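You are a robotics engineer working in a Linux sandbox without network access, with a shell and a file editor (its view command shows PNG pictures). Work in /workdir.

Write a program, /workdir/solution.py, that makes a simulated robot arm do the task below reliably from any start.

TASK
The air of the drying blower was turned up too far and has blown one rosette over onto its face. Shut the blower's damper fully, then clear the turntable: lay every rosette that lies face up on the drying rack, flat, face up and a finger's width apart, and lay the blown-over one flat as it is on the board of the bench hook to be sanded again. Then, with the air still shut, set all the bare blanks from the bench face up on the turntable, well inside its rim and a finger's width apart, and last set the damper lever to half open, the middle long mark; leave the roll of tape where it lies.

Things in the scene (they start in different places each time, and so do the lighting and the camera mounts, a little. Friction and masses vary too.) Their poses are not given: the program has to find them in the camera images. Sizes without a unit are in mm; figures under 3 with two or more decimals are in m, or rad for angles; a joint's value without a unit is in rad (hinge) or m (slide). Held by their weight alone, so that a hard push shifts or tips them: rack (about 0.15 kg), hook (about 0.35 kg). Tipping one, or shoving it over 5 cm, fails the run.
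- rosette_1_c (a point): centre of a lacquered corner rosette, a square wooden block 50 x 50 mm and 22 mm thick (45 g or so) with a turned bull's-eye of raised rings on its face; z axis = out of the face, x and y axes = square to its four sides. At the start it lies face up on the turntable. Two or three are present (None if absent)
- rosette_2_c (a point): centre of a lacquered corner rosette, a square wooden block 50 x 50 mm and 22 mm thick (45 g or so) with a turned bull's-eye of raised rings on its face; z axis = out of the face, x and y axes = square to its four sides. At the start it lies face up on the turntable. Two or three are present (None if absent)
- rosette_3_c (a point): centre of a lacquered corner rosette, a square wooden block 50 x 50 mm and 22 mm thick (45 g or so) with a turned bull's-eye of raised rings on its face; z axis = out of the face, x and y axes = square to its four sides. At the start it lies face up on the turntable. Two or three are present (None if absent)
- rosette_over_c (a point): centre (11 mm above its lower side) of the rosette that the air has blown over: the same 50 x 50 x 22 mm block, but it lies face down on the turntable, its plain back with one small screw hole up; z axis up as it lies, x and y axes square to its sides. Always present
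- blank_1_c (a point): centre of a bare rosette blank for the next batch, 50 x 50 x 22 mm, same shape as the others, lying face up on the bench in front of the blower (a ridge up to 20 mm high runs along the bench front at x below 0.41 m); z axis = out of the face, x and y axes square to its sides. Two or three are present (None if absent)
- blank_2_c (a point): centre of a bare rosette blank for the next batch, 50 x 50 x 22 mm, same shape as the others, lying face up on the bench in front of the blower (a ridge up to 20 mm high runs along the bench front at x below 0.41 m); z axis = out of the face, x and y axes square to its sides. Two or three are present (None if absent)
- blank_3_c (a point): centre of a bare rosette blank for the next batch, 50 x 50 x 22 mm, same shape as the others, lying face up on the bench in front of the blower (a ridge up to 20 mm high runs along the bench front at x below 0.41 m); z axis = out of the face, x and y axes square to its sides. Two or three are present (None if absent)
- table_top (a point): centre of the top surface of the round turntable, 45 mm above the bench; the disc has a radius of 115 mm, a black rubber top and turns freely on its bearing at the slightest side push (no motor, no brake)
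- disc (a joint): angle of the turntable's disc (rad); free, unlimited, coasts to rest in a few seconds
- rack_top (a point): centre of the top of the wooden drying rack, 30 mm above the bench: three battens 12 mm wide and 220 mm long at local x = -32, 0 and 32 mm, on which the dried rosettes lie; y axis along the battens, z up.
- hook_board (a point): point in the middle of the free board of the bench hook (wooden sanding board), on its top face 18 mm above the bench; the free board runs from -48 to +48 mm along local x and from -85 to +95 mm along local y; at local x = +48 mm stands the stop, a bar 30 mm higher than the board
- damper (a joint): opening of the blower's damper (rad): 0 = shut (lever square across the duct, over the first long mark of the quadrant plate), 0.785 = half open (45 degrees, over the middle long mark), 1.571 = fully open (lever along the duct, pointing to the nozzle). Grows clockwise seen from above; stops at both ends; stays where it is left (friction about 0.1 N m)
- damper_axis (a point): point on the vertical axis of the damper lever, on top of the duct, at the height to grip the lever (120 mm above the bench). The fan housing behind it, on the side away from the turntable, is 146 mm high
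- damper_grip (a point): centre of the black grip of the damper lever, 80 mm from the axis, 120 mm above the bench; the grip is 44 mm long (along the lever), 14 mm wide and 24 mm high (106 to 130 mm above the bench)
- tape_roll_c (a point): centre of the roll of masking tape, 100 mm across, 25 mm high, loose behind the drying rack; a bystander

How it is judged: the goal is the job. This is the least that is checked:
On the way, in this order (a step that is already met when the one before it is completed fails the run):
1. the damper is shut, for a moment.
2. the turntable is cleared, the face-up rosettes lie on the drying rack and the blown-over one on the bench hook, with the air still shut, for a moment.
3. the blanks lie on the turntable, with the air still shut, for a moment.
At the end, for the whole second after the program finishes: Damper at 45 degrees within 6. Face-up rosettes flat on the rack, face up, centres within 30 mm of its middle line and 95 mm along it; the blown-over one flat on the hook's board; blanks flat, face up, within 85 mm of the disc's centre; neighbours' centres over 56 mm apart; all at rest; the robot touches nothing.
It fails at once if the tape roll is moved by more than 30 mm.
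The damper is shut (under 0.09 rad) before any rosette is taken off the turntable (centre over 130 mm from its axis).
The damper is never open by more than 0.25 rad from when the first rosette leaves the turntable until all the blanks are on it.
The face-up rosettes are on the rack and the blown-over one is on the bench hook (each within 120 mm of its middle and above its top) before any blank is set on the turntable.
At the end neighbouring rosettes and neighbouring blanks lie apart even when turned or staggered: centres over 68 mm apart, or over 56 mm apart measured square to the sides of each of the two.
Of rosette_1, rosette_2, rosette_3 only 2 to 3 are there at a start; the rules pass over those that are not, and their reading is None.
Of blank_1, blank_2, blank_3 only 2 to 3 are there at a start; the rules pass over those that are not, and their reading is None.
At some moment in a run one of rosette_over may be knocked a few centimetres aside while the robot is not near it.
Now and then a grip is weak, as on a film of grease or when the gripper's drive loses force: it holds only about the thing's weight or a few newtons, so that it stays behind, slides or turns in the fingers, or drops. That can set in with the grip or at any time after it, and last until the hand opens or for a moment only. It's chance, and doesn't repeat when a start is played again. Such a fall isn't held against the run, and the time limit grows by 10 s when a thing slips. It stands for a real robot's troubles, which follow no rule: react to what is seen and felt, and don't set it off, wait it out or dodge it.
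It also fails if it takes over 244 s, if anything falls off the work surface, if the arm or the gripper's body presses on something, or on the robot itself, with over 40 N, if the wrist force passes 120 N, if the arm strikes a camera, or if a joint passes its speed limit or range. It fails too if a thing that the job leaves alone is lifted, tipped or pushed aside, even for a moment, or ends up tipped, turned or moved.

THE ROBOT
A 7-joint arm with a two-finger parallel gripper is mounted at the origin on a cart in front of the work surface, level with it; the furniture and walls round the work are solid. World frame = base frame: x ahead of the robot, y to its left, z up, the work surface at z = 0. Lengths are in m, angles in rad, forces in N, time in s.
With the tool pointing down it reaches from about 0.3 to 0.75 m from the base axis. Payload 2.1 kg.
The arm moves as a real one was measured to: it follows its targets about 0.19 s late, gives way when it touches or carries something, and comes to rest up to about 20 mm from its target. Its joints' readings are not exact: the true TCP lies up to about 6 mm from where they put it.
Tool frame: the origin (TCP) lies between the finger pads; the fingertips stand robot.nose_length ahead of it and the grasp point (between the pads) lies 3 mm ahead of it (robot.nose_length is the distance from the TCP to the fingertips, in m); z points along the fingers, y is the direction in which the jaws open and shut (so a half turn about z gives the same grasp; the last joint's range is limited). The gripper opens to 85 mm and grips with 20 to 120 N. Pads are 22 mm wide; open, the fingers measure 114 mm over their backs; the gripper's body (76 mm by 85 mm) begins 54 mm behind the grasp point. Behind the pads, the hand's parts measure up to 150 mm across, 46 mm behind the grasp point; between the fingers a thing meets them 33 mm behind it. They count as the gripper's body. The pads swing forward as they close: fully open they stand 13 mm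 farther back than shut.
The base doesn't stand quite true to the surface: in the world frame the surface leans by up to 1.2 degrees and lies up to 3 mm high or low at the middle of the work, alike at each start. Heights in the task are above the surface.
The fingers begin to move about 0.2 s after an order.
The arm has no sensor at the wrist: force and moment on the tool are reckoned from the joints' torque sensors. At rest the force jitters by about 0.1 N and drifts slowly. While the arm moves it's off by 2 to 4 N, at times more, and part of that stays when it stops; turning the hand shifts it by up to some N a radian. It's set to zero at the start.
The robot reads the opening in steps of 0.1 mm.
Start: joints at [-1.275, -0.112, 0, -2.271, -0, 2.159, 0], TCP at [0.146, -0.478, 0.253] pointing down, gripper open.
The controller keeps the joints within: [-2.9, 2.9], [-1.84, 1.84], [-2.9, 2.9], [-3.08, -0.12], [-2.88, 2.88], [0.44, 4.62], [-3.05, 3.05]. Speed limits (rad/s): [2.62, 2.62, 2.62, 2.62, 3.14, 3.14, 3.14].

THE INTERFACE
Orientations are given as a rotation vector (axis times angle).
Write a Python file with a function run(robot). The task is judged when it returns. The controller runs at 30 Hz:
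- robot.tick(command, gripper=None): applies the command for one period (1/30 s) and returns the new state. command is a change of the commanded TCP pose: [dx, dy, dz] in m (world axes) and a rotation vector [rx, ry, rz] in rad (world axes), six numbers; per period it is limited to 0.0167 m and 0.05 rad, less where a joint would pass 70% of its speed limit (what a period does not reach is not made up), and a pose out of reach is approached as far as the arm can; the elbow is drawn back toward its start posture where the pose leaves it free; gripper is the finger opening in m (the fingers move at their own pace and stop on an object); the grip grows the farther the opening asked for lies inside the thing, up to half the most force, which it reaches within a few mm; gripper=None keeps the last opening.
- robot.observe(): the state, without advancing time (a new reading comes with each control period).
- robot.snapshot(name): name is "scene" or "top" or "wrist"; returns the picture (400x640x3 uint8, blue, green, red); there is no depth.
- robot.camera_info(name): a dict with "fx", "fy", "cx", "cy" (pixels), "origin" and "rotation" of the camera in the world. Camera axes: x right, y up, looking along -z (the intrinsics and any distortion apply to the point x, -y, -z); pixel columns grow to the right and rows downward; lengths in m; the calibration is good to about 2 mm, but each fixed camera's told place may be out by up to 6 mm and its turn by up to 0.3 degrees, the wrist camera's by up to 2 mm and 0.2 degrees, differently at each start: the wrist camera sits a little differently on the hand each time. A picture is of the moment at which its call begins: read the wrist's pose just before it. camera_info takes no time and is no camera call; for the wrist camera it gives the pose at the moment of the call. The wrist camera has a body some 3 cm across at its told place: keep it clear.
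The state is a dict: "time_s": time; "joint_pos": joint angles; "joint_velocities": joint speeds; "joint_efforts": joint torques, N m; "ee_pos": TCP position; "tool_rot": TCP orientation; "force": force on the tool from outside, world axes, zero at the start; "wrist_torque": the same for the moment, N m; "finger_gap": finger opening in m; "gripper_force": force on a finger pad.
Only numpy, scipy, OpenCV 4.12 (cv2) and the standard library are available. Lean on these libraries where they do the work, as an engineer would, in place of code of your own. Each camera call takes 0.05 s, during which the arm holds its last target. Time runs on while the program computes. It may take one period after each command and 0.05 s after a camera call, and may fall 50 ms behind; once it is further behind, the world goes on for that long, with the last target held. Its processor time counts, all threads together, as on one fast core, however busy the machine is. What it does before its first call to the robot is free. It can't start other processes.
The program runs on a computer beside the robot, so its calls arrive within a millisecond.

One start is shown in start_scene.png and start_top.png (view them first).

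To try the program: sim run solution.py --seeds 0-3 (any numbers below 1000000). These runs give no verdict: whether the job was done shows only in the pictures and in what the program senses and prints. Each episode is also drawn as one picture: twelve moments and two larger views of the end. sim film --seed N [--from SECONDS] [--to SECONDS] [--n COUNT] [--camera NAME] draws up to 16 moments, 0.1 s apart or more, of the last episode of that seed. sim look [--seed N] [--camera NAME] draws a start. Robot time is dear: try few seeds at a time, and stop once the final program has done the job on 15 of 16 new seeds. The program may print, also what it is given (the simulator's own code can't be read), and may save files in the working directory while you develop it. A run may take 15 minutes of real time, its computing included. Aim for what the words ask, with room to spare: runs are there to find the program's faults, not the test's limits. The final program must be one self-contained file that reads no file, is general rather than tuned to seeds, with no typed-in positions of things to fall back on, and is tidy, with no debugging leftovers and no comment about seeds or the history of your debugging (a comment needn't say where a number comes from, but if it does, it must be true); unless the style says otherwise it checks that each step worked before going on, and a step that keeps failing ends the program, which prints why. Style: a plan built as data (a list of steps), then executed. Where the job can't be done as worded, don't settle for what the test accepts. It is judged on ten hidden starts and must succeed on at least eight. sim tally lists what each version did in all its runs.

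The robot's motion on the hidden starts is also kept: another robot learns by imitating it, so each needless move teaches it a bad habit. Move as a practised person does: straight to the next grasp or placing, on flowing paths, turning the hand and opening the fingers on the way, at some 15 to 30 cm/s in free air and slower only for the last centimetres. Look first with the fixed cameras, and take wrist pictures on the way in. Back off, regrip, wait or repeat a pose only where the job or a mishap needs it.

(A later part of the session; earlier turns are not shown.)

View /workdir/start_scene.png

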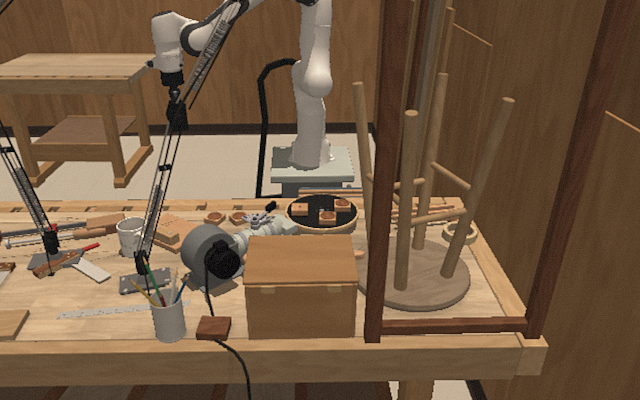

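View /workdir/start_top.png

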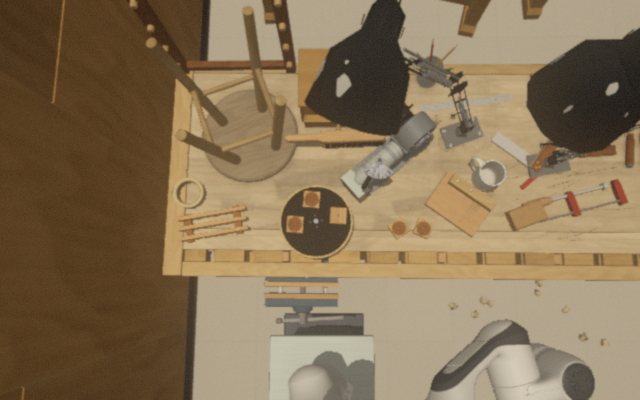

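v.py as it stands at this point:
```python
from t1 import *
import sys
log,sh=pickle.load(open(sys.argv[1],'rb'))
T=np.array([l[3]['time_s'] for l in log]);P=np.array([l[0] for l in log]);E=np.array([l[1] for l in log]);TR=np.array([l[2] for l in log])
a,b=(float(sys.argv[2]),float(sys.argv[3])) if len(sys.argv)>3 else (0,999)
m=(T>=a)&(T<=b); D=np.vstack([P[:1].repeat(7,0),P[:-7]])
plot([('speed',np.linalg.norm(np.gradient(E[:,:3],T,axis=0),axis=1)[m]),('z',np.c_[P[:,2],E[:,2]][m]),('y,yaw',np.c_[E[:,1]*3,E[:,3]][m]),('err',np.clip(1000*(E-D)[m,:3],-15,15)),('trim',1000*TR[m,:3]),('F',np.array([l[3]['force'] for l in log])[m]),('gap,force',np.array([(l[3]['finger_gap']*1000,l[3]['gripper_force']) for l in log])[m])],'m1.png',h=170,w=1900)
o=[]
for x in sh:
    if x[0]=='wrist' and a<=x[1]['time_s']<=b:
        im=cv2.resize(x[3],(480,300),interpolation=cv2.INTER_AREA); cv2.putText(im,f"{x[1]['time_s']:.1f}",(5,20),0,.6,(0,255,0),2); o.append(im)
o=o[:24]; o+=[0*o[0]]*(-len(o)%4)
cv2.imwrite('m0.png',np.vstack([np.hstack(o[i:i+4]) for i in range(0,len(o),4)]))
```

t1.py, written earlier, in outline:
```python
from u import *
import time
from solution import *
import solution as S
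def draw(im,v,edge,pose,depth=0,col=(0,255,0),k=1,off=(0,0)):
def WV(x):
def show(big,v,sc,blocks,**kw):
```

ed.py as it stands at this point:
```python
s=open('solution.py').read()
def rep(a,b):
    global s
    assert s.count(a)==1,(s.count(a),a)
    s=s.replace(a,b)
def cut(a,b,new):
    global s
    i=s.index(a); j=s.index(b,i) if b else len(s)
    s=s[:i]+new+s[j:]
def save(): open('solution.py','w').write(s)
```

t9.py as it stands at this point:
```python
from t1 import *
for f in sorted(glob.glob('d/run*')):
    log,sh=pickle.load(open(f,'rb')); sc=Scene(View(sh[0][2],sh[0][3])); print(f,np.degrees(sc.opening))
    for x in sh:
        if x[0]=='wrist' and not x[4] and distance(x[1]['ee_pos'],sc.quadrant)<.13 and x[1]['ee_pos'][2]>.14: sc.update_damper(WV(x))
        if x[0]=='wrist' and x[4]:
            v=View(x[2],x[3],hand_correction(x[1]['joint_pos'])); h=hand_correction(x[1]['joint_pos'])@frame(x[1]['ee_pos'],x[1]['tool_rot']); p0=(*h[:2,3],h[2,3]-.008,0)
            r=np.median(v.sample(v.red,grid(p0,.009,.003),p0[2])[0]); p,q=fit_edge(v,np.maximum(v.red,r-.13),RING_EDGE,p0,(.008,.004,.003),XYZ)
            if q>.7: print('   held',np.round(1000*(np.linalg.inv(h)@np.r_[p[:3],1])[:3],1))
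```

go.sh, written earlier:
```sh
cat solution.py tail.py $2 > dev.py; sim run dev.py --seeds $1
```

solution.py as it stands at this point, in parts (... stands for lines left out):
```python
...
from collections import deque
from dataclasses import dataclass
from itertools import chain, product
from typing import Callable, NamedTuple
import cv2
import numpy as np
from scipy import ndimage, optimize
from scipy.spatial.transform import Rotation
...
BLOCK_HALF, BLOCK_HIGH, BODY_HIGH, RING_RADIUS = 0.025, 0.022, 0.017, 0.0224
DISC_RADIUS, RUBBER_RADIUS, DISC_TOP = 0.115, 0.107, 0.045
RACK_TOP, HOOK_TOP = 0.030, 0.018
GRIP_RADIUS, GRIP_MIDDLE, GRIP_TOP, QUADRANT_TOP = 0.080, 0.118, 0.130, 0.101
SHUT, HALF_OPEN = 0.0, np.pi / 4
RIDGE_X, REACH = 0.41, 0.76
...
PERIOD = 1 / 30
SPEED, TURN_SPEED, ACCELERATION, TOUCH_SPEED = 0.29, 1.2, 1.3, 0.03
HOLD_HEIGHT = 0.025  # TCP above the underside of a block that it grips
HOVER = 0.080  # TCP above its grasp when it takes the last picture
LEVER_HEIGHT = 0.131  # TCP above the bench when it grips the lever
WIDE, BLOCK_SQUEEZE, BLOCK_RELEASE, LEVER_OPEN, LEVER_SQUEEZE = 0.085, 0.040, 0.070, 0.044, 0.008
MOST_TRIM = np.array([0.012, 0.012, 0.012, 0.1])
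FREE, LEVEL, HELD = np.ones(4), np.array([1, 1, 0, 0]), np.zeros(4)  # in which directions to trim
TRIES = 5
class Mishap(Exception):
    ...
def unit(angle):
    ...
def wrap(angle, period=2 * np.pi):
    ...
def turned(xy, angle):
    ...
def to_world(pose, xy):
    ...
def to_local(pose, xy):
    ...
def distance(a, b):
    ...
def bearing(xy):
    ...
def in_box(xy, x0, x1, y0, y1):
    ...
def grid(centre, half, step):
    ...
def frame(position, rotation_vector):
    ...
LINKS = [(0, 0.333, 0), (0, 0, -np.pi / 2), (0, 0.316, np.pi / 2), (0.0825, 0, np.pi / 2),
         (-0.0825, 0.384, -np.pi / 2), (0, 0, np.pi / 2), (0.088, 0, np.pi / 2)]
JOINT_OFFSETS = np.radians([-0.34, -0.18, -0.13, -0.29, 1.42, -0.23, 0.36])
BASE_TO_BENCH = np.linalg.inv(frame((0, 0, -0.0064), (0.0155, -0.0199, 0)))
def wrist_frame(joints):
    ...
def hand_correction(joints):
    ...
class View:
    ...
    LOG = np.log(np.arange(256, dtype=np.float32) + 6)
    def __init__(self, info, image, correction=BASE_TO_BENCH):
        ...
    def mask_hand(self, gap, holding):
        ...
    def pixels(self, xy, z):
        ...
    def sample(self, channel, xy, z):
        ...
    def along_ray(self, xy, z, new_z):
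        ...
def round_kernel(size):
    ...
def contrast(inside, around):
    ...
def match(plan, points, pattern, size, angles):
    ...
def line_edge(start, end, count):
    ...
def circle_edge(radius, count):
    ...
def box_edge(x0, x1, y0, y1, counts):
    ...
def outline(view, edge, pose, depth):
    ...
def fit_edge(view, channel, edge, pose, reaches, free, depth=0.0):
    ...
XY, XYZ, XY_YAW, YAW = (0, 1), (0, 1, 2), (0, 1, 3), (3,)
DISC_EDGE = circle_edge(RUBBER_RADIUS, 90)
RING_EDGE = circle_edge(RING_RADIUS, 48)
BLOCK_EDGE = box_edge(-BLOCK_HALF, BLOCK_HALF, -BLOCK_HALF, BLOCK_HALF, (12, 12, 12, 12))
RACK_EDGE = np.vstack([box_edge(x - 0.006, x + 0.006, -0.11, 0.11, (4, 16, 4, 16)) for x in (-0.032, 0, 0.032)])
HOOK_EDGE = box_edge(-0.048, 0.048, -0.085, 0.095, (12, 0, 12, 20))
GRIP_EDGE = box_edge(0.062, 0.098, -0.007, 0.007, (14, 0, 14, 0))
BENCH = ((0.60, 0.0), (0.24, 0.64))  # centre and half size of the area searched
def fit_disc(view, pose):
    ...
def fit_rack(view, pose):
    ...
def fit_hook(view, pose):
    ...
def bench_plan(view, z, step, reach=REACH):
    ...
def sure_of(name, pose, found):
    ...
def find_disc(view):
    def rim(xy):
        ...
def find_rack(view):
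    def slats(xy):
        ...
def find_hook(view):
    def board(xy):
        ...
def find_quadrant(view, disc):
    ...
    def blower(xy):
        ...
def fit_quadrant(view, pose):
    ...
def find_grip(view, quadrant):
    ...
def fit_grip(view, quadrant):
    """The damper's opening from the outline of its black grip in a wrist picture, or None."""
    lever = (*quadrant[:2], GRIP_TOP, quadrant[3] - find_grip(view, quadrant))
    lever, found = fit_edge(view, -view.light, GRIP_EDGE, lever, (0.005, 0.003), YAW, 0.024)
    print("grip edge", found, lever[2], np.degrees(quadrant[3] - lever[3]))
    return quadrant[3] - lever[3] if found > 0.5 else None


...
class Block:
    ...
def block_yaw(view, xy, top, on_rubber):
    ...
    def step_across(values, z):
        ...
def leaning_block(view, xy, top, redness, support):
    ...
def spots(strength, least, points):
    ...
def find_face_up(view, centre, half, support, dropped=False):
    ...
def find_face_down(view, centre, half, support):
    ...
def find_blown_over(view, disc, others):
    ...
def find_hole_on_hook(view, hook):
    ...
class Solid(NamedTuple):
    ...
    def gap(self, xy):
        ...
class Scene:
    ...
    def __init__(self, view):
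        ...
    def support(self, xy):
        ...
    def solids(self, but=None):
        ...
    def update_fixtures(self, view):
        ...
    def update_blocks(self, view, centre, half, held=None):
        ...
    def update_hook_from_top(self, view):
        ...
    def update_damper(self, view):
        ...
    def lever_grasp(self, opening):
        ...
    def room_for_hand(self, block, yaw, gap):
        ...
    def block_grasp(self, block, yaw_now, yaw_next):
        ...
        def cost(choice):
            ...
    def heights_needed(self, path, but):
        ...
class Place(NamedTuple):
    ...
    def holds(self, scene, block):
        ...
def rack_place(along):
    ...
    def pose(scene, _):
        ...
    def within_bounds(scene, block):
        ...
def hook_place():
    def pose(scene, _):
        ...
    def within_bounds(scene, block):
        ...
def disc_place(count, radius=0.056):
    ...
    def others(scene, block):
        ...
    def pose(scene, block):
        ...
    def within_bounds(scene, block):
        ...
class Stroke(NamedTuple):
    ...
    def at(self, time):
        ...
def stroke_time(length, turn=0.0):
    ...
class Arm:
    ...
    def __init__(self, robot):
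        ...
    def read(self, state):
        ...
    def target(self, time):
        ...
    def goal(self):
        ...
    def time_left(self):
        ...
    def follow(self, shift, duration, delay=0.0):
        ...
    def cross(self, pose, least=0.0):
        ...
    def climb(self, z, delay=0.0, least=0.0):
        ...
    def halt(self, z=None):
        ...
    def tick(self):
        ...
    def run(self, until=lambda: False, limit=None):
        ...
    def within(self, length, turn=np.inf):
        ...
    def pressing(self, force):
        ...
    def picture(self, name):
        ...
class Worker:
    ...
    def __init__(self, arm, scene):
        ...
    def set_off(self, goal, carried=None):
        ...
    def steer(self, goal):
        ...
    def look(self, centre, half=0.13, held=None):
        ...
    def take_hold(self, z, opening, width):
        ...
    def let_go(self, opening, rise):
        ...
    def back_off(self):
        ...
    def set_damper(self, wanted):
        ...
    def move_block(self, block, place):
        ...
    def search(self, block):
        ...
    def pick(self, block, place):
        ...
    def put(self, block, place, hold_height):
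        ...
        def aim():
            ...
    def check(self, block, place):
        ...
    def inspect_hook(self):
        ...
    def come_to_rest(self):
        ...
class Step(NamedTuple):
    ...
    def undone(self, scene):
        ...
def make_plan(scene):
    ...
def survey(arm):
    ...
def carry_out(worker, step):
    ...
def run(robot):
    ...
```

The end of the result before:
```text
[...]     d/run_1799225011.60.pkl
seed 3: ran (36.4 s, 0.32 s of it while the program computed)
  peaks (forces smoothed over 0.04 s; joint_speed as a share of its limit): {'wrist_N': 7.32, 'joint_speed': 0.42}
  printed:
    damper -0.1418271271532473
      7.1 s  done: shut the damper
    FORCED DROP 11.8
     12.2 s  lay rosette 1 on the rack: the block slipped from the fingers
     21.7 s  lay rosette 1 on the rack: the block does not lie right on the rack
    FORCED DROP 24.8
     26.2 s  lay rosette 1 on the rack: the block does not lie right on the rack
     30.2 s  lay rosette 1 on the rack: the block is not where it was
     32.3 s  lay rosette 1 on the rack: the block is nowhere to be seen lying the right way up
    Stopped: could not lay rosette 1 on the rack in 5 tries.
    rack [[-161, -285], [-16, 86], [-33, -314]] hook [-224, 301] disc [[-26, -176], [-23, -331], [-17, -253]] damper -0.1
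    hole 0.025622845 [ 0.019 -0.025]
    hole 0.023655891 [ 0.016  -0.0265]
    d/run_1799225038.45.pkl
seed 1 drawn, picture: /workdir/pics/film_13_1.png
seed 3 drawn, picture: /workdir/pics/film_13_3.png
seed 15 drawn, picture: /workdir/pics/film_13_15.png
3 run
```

```bash
cd /workdir; python3 v.py d/run_1799225038.45.pkl 11 40; python3 - <<'E'
from t1 import *
o=[]
for f in ('5042.97','5011.60'):
    log,sh=pickle.load(open(f'd/run_179922{f}.pkl','rb'))
    o.append(np.hstack([x[3] for x in sh if x[0]=='wrist' and x[1]['time_s']>11][:3]))
cv2.imwrite('m.png',np.vstack(o))
E
```

View /workdir/m.png

View /workdir/m0.png

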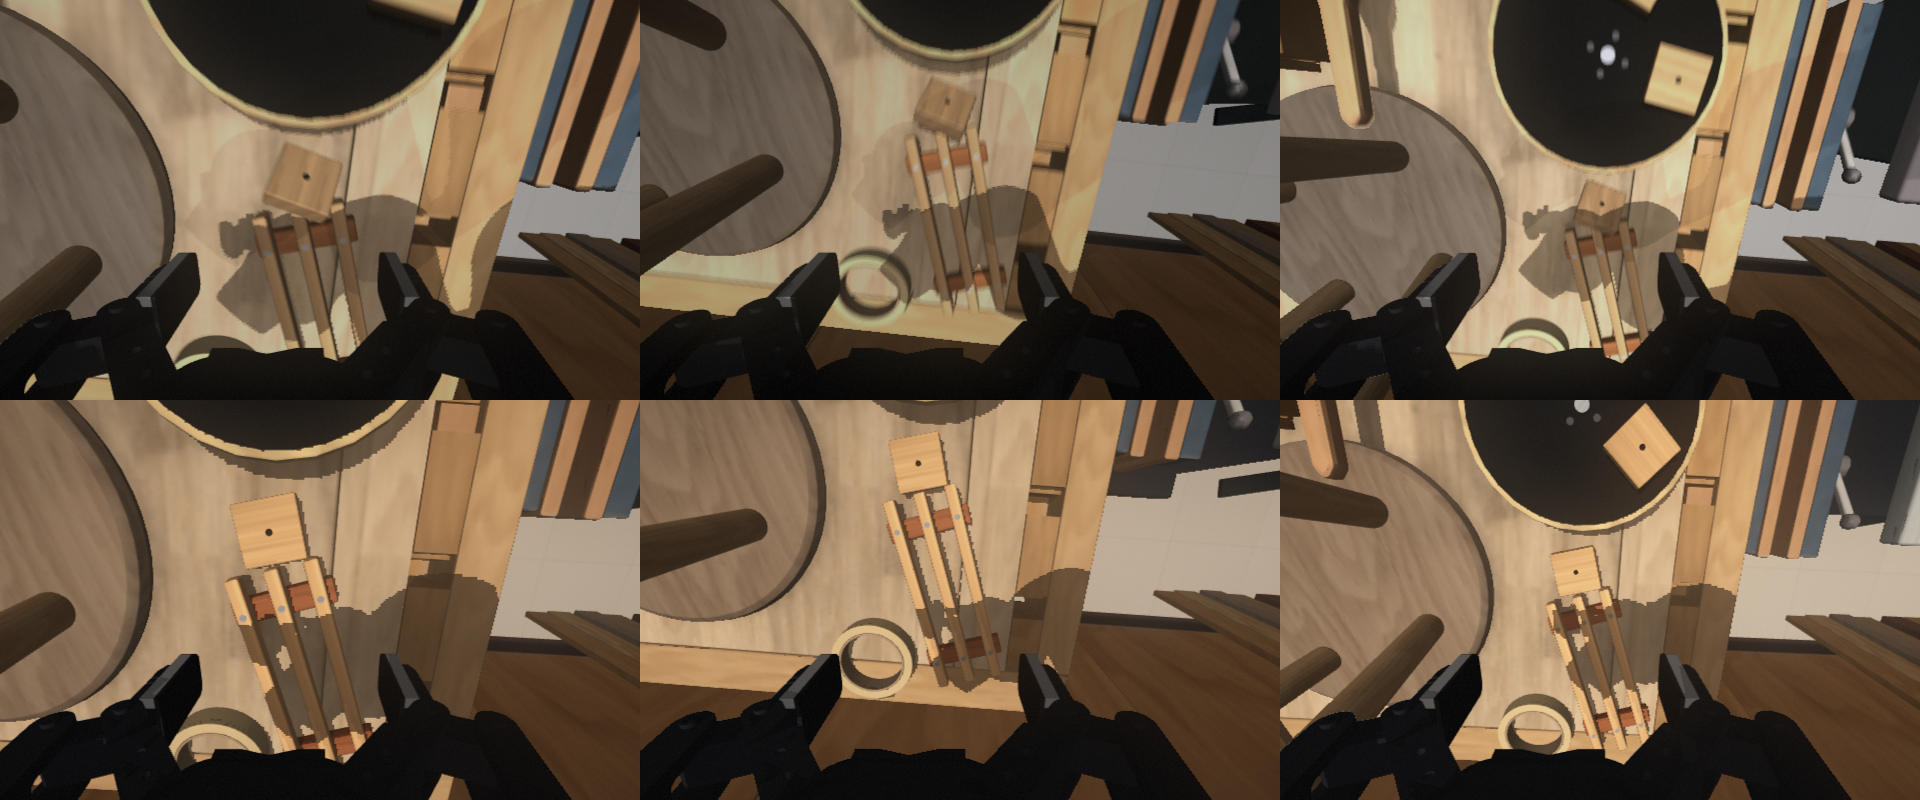

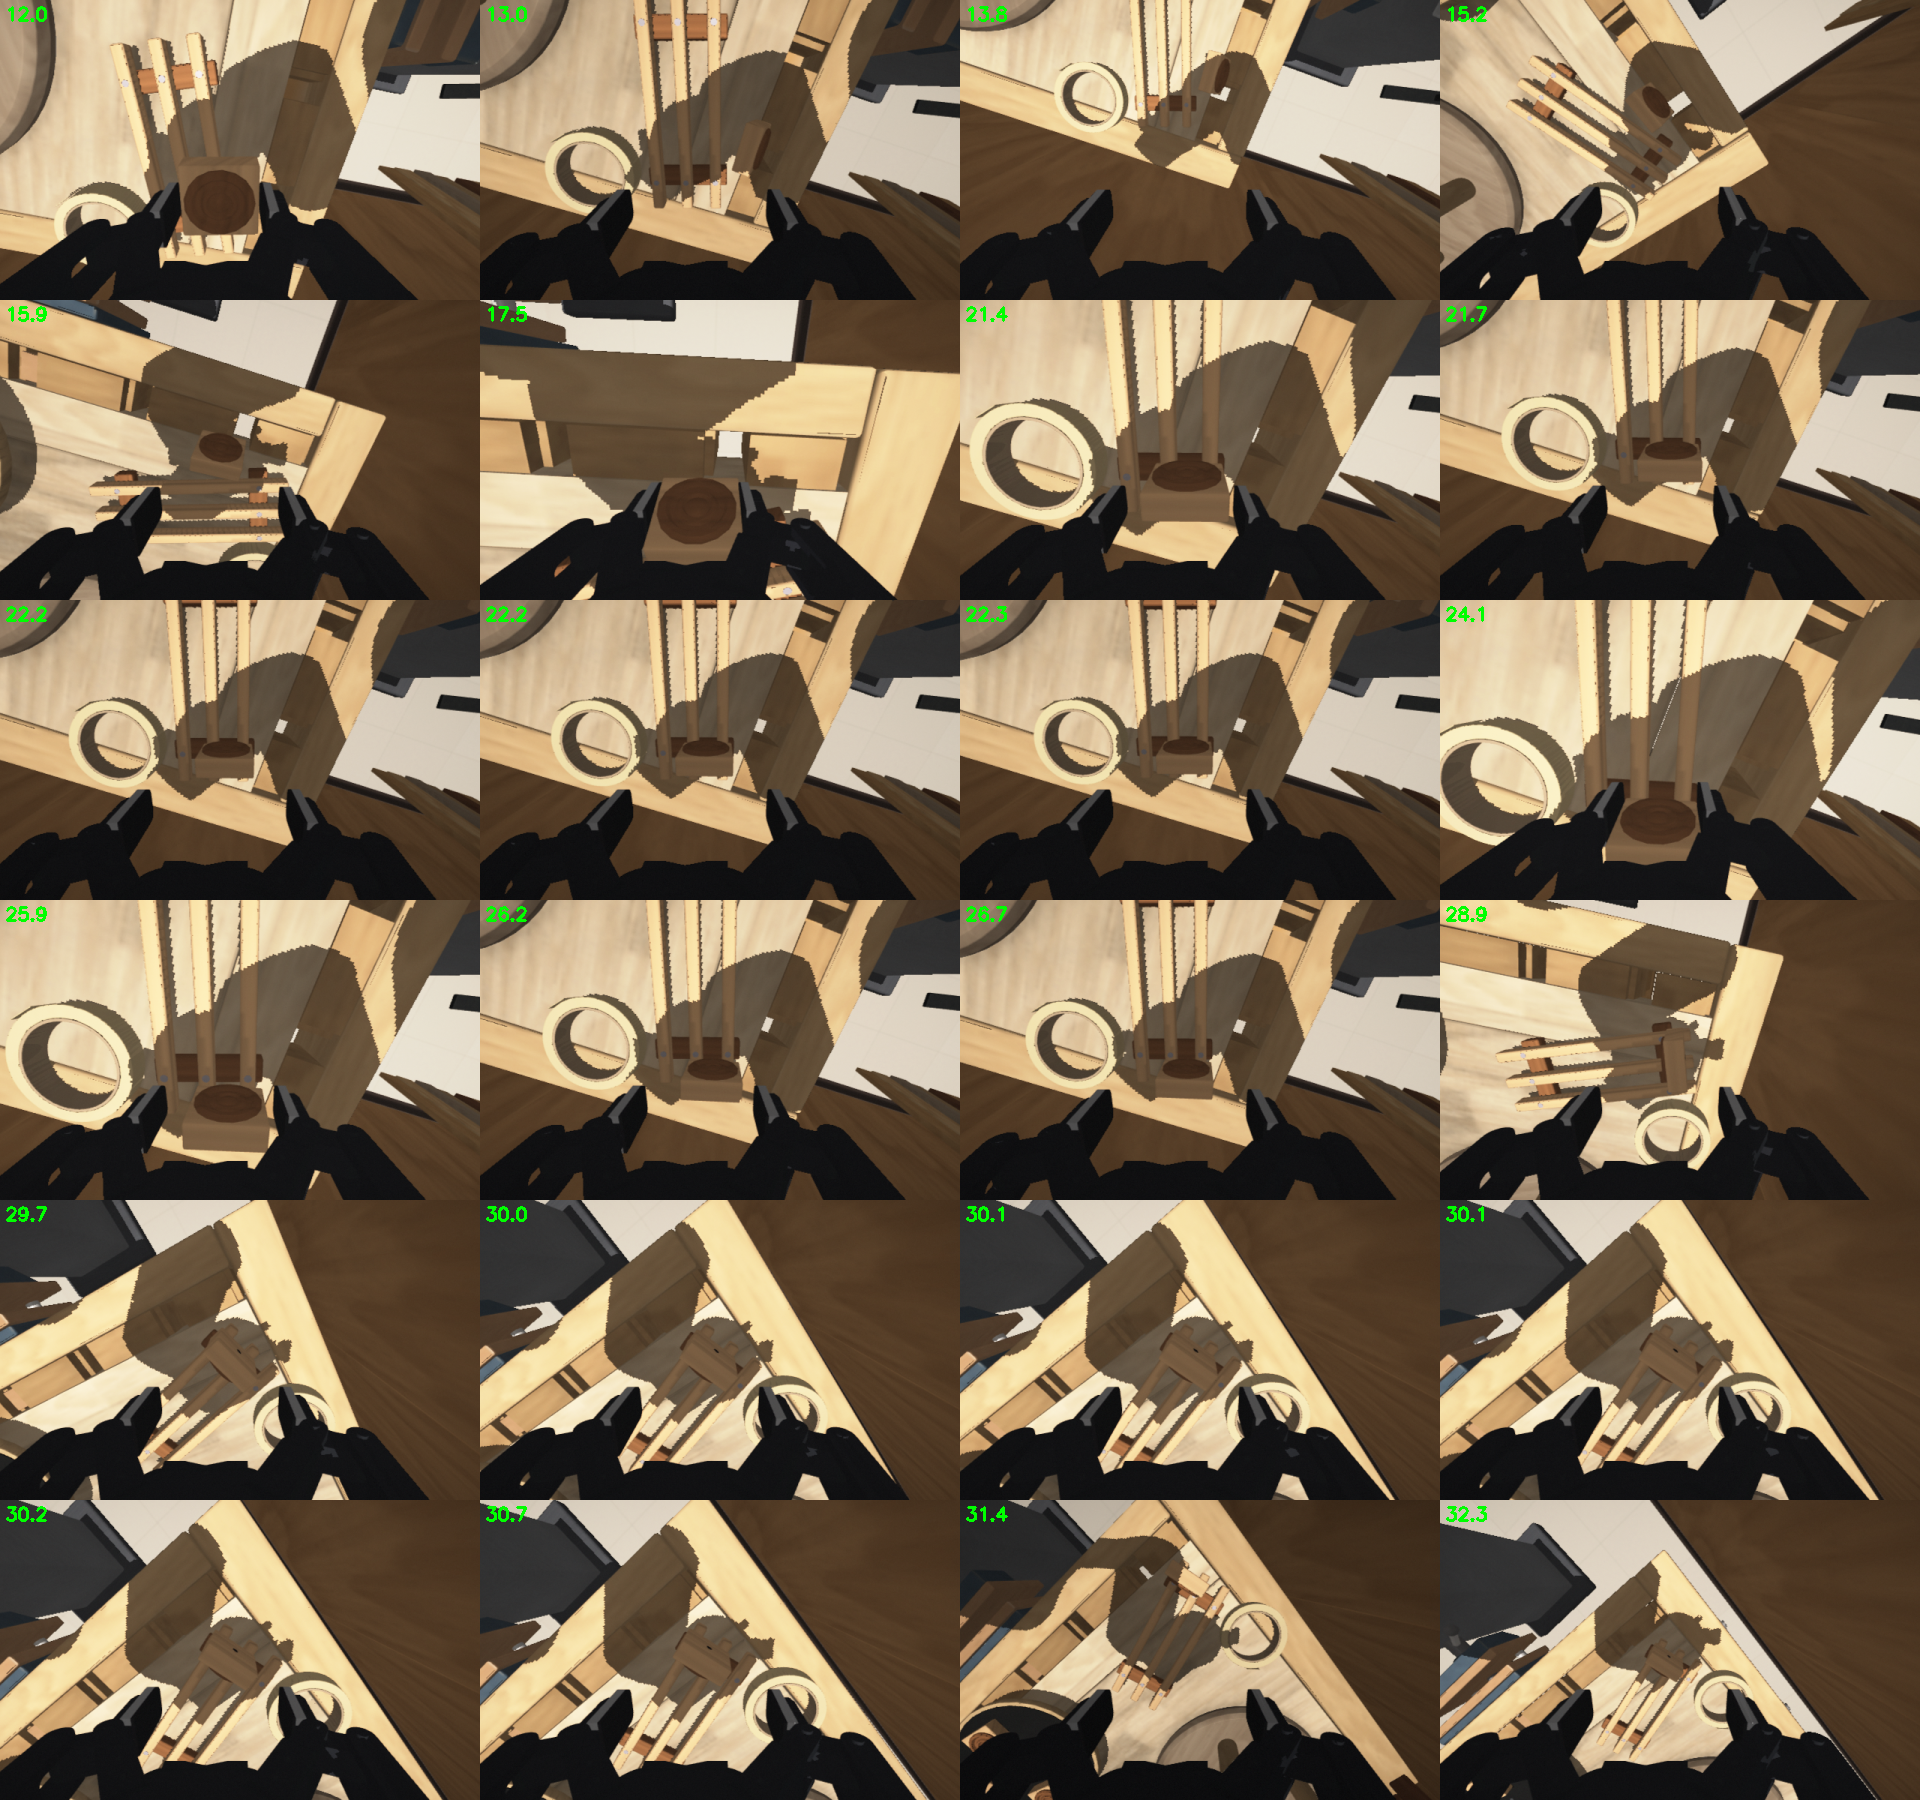

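```bash
cd /workdir; python3 - <<'E'
from ed import *
rep("    lever = (*quadrant[:2], GRIP_TOP, quadrant","    # The grip is rounded above and below; its flat sides run 5 mm up and down from its middle.\n    lever = (*quadrant[:2], GRIP_MIDDLE + 0.005, quadrant"); rep("YAW, 0.024)","YAW, 0.010)")
save()
E
python3 t9.py | grep "grip edge" | awk '{printf "%.2f %.1f | ", $3,$5}'; sh go.sh 100-107 > log1.txt; grep -v "quadrant\|grip \|touch\|done" log1.txt
```

```text
0.61 69.6 | 1.00 -1.2 | 1.00 66.4 | 1.00 -0.4 | 0.96 1.4 | 1.00 44.9 | 0.50 67.2 | 1.00 -0.2 | 1.00 0.0 | 1.00 -0.4 | 1.00 0.2 | 1.00 0.2 | 1.00 0.2 | 1.00 -0.1 | 1.00 0.1 | 1.00 0.1 | 1.00 -0.4 | 1.00 62.3 | 1.00 -1.6 | 0.64 0.7 | 1.00 45.9 | 0.61 69.7 | 1.00 -1.6 | 0.79 0.6 | 1.00 46.1 | 1.00 57.4 | 1.00 -0.5 | 1.00 1.1 | 1.00 44.9 | 1.00 62.7 | 1.00 -0.4 | 1.00 75.7 | 1.00 -0.3 | 0.64 67.0 | 0.93 67.6 | 1.00 -0.3 | seed 100: ran (64.35 s, 0.4 s of it while the program computed)
  peaks (forces smoothed over 0.04 s; joint_speed as a share of its limit): {'wrist_N': 11.95, 'joint_speed': 0.46}
  printed:
    damper -0.9886384084153301
     36.0 s  lay the blown-over rosette on the bench hook: the block does not lie right on the bench hook
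    hole 0.09114981 [0.0025 0.0065]
    damper 44.87684914115034
    hole 0.093931675 [0.0025 0.0065]
    rack [[-12, 80], [-14, -75], [-14, 2]] hook [2, 7] disc [[-39, 40], [-19, -52], [51, 17]] damper 44.9
    hole 0.09127474 [0.0025 0.0065]
    hole 0.09917641 [-0.0275 -0.01  ]
    d/run_1799225774.30.pkl
seed 101: ran (70.59 s, 0.31 s of it while the program computed)
  peaks (forces smoothed over 0.04 s; joint_speed as a share of its limit): {'wrist_N': 9.78, 'joint_speed': 0.42}
  printed:
    damper -0.37492798365721325
    hole 0.019013882 [-0.014 -0.028]
    damper 44.92763247000477
    hole 0.11156273 [0.0025 0.0065]
    rack [[-14, 0], [-14, -79], [-13, 76]] hook [2, 7] disc [[-39, 41], [-21, -53], [53, 15]] damper 44.9
    hole 0.10481024 [0.0025 0.0065]
    hole 0.10745144 [0.0025 0.0065]
    d/run_1799225732.71.pkl
seed 102: ran (56.79 s, 0.56 s of it while the program computed)
  peaks (forces smoothed over 0.04 s; joint_speed as a share of its limit): {'wrist_N': 9.25, 'joint_speed': 0.47}
  printed:
    damper -0.2993342412267468
    hole 0.075965405 [0.0115 0.0245]
    damper 44.10167260756067
    hole 0.08302975 [0.0235 0.0425]
    rack [[-14, -4], [-14, -76], [-14, 77]] hook [23, 43] disc [[-39, 42], [48, -27]] damper 44.1
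    hole 0.079921246 [0.0235 0.041 ]
    hole 0.079482555 [0.0235 0.0425]
    d/run_1799225678.31.pkl
seed 103: ran (65.49 s, 0.44 s of it while the program computed)
  peaks (forces smoothed over 0.04 s; joint_speed as a share of its limit): {'wrist_N': 9.43, 'joint_speed': 0.41}
  printed:
    damper -0.3262502574363974
     22.9 s  lay the blown-over rosette on the bench hook: the block is not where it was
    hole 0.023526669 [-0.014  -0.0295]
    damper 46.54325400547707
    hole 0.0955143 [-0.0005  0.0065]
    rack [[-14, 41], [-17, -38]] hook [-1, 7] disc [[-34, 42], [-19, -52], [57, 8]] damper 46.5
    hole 0.09304047 [-0.0005  0.0065]
    hole 0.0932374 [-0.0005  0.0065]
    d/run_1799225709.44.pkl
seed 104: stopped at 59.82 s: the arm or the gripper's body pressed on something with over 40 N (gripper body/arm wrist3 on lamp_b_c5) (59.82 s, 0.2 s of it while the program computed)
  peaks (forces smoothed over 0.04 s; joint_speed as a share of its limit): {'wrist_N': 41.87, 'joint_speed': 0.59}
  printed:
    damper -0.5107024291726456
    hole 0.047533035 [ 0.0175 -0.0295]
     47.7 s  lay the blown-over rosette on the bench hook: the block is not where it was
     56.6 s  lay the blown-over rosette on the bench hook: the block does not lie right on the bench hook
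seed 105: ran (64.16 s, 0.31 s of it while the program computed)
  peaks (forces smoothed over 0.04 s; joint_speed as a share of its limit): {'wrist_N': 9.22, 'joint_speed': 0.52}
  printed:
    damper 0.38050545354090304
    hole 0.024441719 [-0.014 -0.031]
    damper 45.22254567982768
    hole 0.07122946 [0.004 0.005]
    rack [[-14, 39], [-15, -39]] hook [4, 5] disc [[-30, 44], [-30, -52], [59, 1]] damper 45.2
    hole 0.07996178 [0.004 0.005]
    hole 0.074121 [0.004 0.005]
    d/run_1799225945.94.pkl
seed 106: ran (44.98 s, 0.47 s of it while the program computed)
  peaks (forces smoothed over 0.04 s; joint_speed as a share of its limit): {'wrist_N': 8.07, 'joint_speed': 0.41}
  printed:
    damper -0.2509575915850054
     31.0 s  lay the blown-over rosette on the bench hook: the block is not where it was
     33.5 s  lay the blown-over rosette on the bench hook: the block is not where it was
     35.9 s  lay the blown-over rosette on the bench hook: the block is not where it was
     38.4 s  lay the blown-over rosette on the bench hook: the block is not where it was
     40.9 s  lay the blown-over rosette on the bench hook: the block is not where it was
    Stopped: could not lay the blown-over rosette on the bench hook in 5 tries.
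    rack [[-14, -1], [-13, 79], [-14, -78]] hook [-152, 427] disc [[-52, -161], [-51, -233]] damper -0.3
    hole 0.031458378 [-0.017 -0.028]
    hole 0.026602745 [-0.0185 -0.025 ]
    d/run_1799225864.29.pkl
seed 107: ran (55.02 s, 0.23 s of it while the program computed)
  peaks (forces smoothed over 0.04 s; joint_speed as a share of its limit): {'wrist_N': 10.07, 'joint_speed': 0.47}
  printed:
    damper -0.43983876114654946
    hole 0.101027966 [-0.0005  0.0095]
    damper 44.98018900389942
    hole 0.09522915 [-0.0005  0.0095]
    rack [[-14, -41], [-15, 40]] hook [-1, 9] disc [[56, 11], [-21, -52], [-38, 42]] damper 45.0
    hole 0.10282421 [-0.0005  0.0095]
    hole 0.10106373 [-0.0005  0.0095]
    d/run_1799225903.99.pkl
seed 100 drawn, picture: /workdir/pics/film_21_100.png
seed 101 drawn, picture: /workdir/pics/film_21_101.png
seed 102 drawn, picture: /workdir/pics/film_21_102.png
seed 103 drawn, picture: /workdir/pics/film_21_103.png
seed 104 drawn, picture: /workdir/pics/film_21_104.png
seed 105 drawn, picture: /workdir/pics/film_21_105.png
seed 106 drawn, picture: /workdir/pics/film_21_106.png
seed 107 drawn, picture: /workdir/pics/film_21_107.png
8 run
```

```bash
cd /workdir; grep -A45 "seed 104" log1.txt | grep -v "quadrant\|grip edge"| head -40; grep "seed\|bench hook" log1.txt; python3 - <<'E'
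from t1 import *
o=[]
for f,a,b in (('5774.30',34,38),('5709.44',21,25),('5864.29',29,34)):
    log,sh=pickle.load(open(f'd/run_179922{f}.pkl','rb'))
    w=[x for x in sh if x[0]=='wrist' and a<x[1]['time_s']<b]; print([round(x[1]['time_s'],1) for x in w])
    o.append(np.hstack([w[i][3] for i in ((0,1,2) if a==34 else (0,2,-2))]))
r=[]
for f in ('5732.71','5709.44','5945.94'):
    log,sh=pickle.load(open(f'd/run_179922{f}.pkl','rb'))
    r+=[ortho(x[2],x[3],.04,.42,.66,-.55,-.31,.00075)[:320,:320] for x in sh if x[0]=='top'][1:3]
cv2.imwrite('m.png',np.vstack(o+[np.hstack(r)]))
E
sim film --seed 104 --from 43 --to 60 --n 16 --camera wrist
```

View /workdir/m.png

View /workdir/pics/film_21_104.png

```text
seed 104: stopped at 59.82 s: the arm or the gripper's body pressed on something with over 40 N (gripper body/arm wrist3 on lamp_b_c5) (59.82 s, 0.2 s of it while the program computed)
  peaks (forces smoothed over 0.04 s; joint_speed as a share of its limit): {'wrist_N': 41.87, 'joint_speed': 0.59}
  printed:
    grip [-0.9  0.  -3.4 -0.9]
    damper -0.5107024291726456
      7.1 s  done: shut the damper
    grip [-1.3 -1.3 -2.9  4.9]
    touch True [1.1 0.1 0.9 0.3]
     13.9 s  done: lay rosette 1 on the rack
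    grip [-1.   1.3 -3.2  4.4]
    touch True [-1.2 -0.   0.4  0.8]
     21.0 s  done: lay rosette 2 on the rack
    grip [-2.6  0.6 -1.5 -3.5]
    touch True [-2.1  3.6  2.  -6.1]
     28.0 s  done: lay the blown-over rosette on the bench hook
    grip [ 0.4 -0.1  0.6 -5.6]
    touch True [-0.6  0.5 -1.5  1.3]
     35.1 s  done: set blank 1 on the turntable
    grip [ 1.7  1.  -1.2  5.1]
    touch True [ 0.4  0.  -1.1 -0.4]
     41.7 s  done: set blank 2 on the turntable
    hole 0.047533035 [ 0.0175 -0.0295]
     41.7 s  done: inspect the bench hook
     47.7 s  lay the blown-over rosette on the bench hook: the block is not where it was
    grip [0.1 0.5 5.2 1.1]
    touch False [-1.2  1.2  0.3 -0.8]
     56.6 s  lay the blown-over rosette on the bench hook: the block does not lie right on the bench hook
     58.2 s  done: lay the blown-over rosette on the bench hook
seed 105: ran (64.16 s, 0.31 s of it while the program computed)
  peaks (forces smoothed over 0.04 s; joint_speed as a share of its limit): {'wrist_N': 9.22, 'joint_speed': 0.52}
  printed:
    grip [-1.7 -2.  -3.4  0.9]
    damper 0.38050545354090304
      6.6 s  done: shut the damper
    grip [-0.2 -0.2  0.2 -5.6]
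    touch True [ 1.2 -0.2  0.9  7.9]
     13.9 s  done: lay rosette 1 on the rack
    grip [-0.5  1.4 -3.3  4.2]
--
seed 104 drawn, picture: /workdir/pics/film_21_104.png
seed 100: ran (64.35 s, 0.4 s of it while the program computed)
     36.0 s  lay the blown-over rosette on the bench hook: the block does not lie right on the bench hook
     36.5 s  done: lay the blown-over rosette on the bench hook
     55.3 s  done: inspect the bench hook
     60.8 s  done: inspect the bench hook
seed 101: ran (70.59 s, 0.31 s of it while the program computed)
     35.7 s  done: lay the blown-over rosette on the bench hook
     53.7 s  done: inspect the bench hook
     61.4 s  done: lay the blown-over rosette on the bench hook
     67.1 s  done: inspect the bench hook
seed 102: ran (56.79 s, 0.56 s of it while the program computed)
     35.5 s  done: lay the blown-over rosette on the bench hook
     47.9 s  done: inspect the bench hook
     53.3 s  done: inspect the bench hook
seed 103: ran (65.49 s, 0.44 s of it while the program computed)
     22.9 s  lay the blown-over rosette on the bench hook: the block is not where it was
     30.6 s  done: lay the blown-over rosette on the bench hook
     48.6 s  done: inspect the bench hook
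     56.3 s  done: lay the blown-over rosette on the bench hook
     62.0 s  done: inspect the bench hook
seed 104: stopped at 59.82 s: the arm or the gripper's body pressed on something with over 40 N (gripper body/arm wrist3 on lamp_b_c5) (59.82 s, 0.2 s of it while the program computed)
     28.0 s  done: lay the blown-over rosette on the bench hook
     41.7 s  done: inspect the bench hook
     47.7 s  lay the blown-over rosette on the bench hook: the block is not where it was
     56.6 s  lay the blown-over rosette on the bench hook: the block does not lie right on the bench hook
     58.2 s  done: lay the blown-over rosette on the bench hook
seed 105: ran (64.16 s, 0.31 s of it while the program computed)
     28.1 s  done: lay the blown-over rosette on the bench hook
     47.2 s  done: inspect the bench hook
     55.2 s  done: lay the blown-over rosette on the bench hook
     60.7 s  done: inspect the bench hook
seed 106: ran (44.98 s, 0.47 s of it while the program computed)
     31.0 s  lay the blown-over rosette on the bench hook: the block is not where it was
     33.5 s  lay the blown-over rosette on the bench hook: the block is not where it was
     35.9 s  lay the blown-over rosette on the bench hook: the block is not where it was
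     38.4 s  lay the blown-over rosette on the bench hook: the block is not where it was
     40.9 s  lay the blown-over rosette on the bench hook: the block is not where it was
    Stopped: could not lay the blown-over rosette on the bench hook in 5 tries.
seed 107: ran (55.02 s, 0.23 s of it while the program computed)
     26.9 s  done: lay the blown-over rosette on the bench hook
     46.7 s  done: inspect the bench hook
     51.6 s  done: inspect the bench hook
seed 100 drawn, picture: /workdir/pics/film_21_100.png
seed 101 drawn, picture: /workdir/pics/film_21_101.png
seed 102 drawn, picture: /workdir/pics/film_21_102.png
seed 103 drawn, picture: /workdir/pics/film_21_103.png
seed 104 drawn, picture: /workdir/pics/film_21_104.png
seed 105 drawn, picture: /workdir/pics/film_21_105.png
seed 106 drawn, picture: /workdir/pics/film_21_106.png
seed 107 drawn, picture: /workdir/pics/film_21_107.png
[35.7, 36.0, 36.5, 37.0, 37.4]
[21.6, 22.0, 22.1, 22.7, 22.8, 22.9, 23.4, 24.2, 24.2, 24.9]
[29.1, 30.1, 30.5, 30.7, 30.8, 30.9, 31.0, 31.5, 32.2, 32.3, 33.0, 33.3, 33.4, 33.4, 33.5, 34.0]
picture: /workdir/pics/part_1_104.png
```

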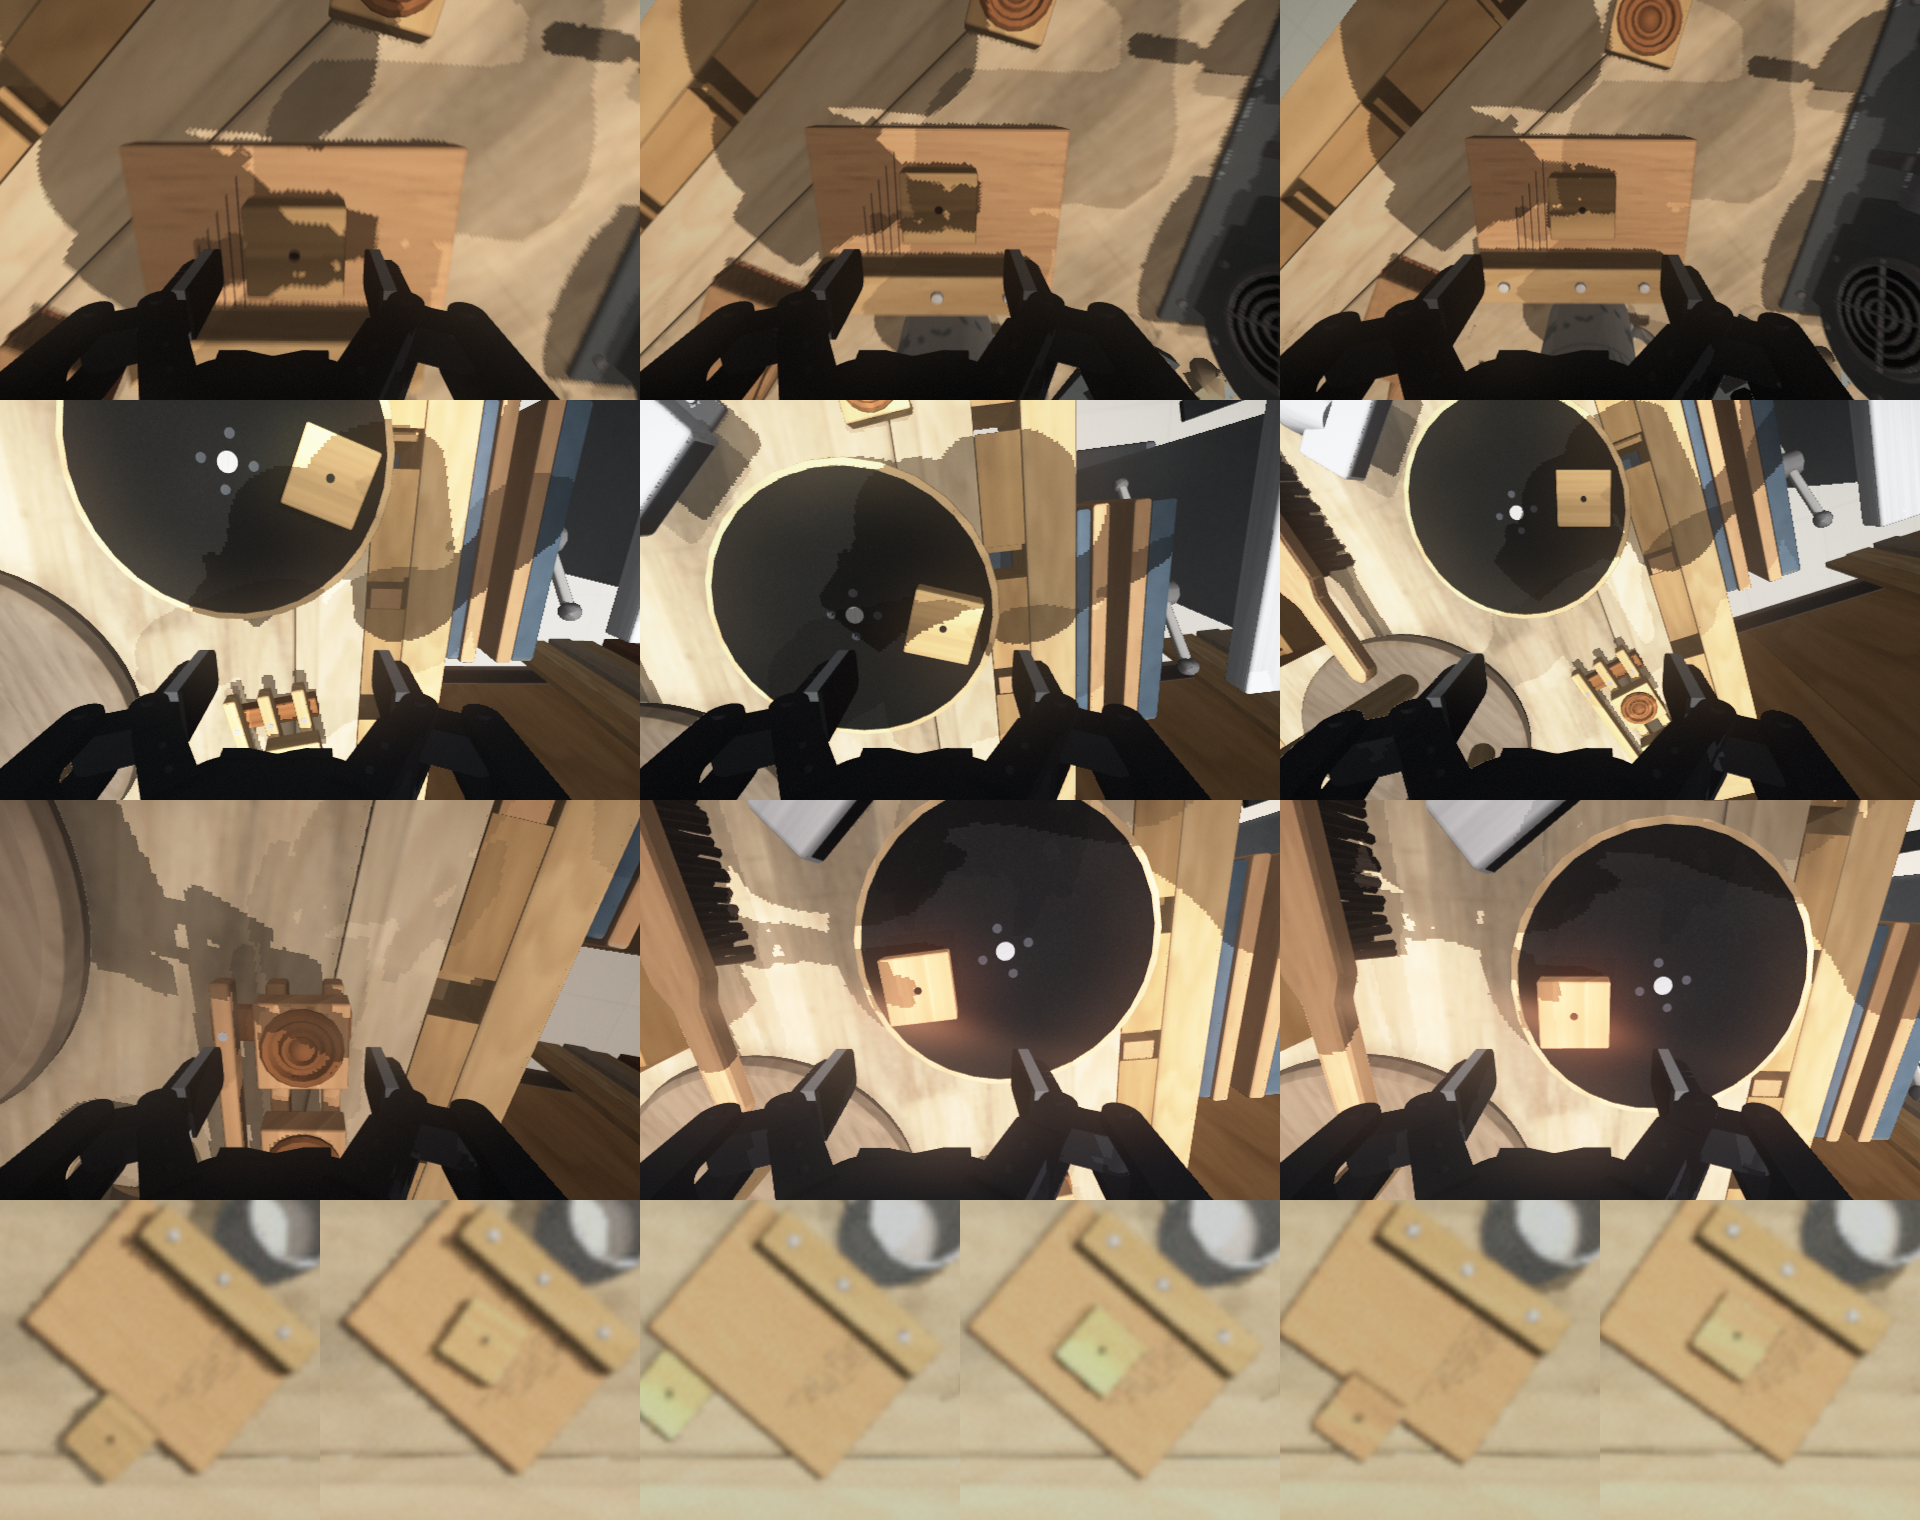

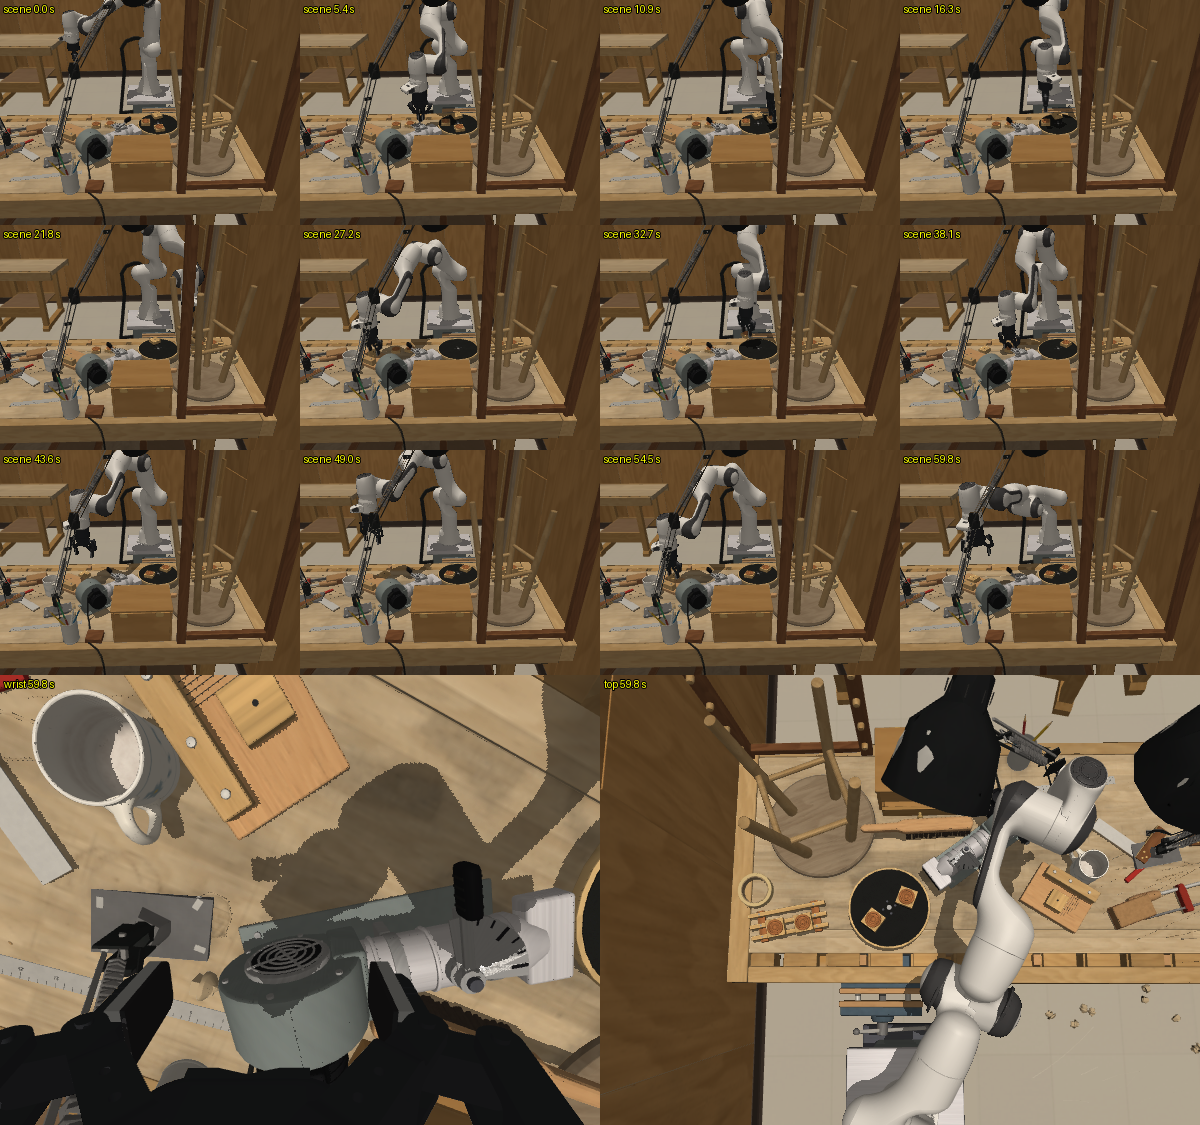

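View /workdir/pics/part_1_104.png

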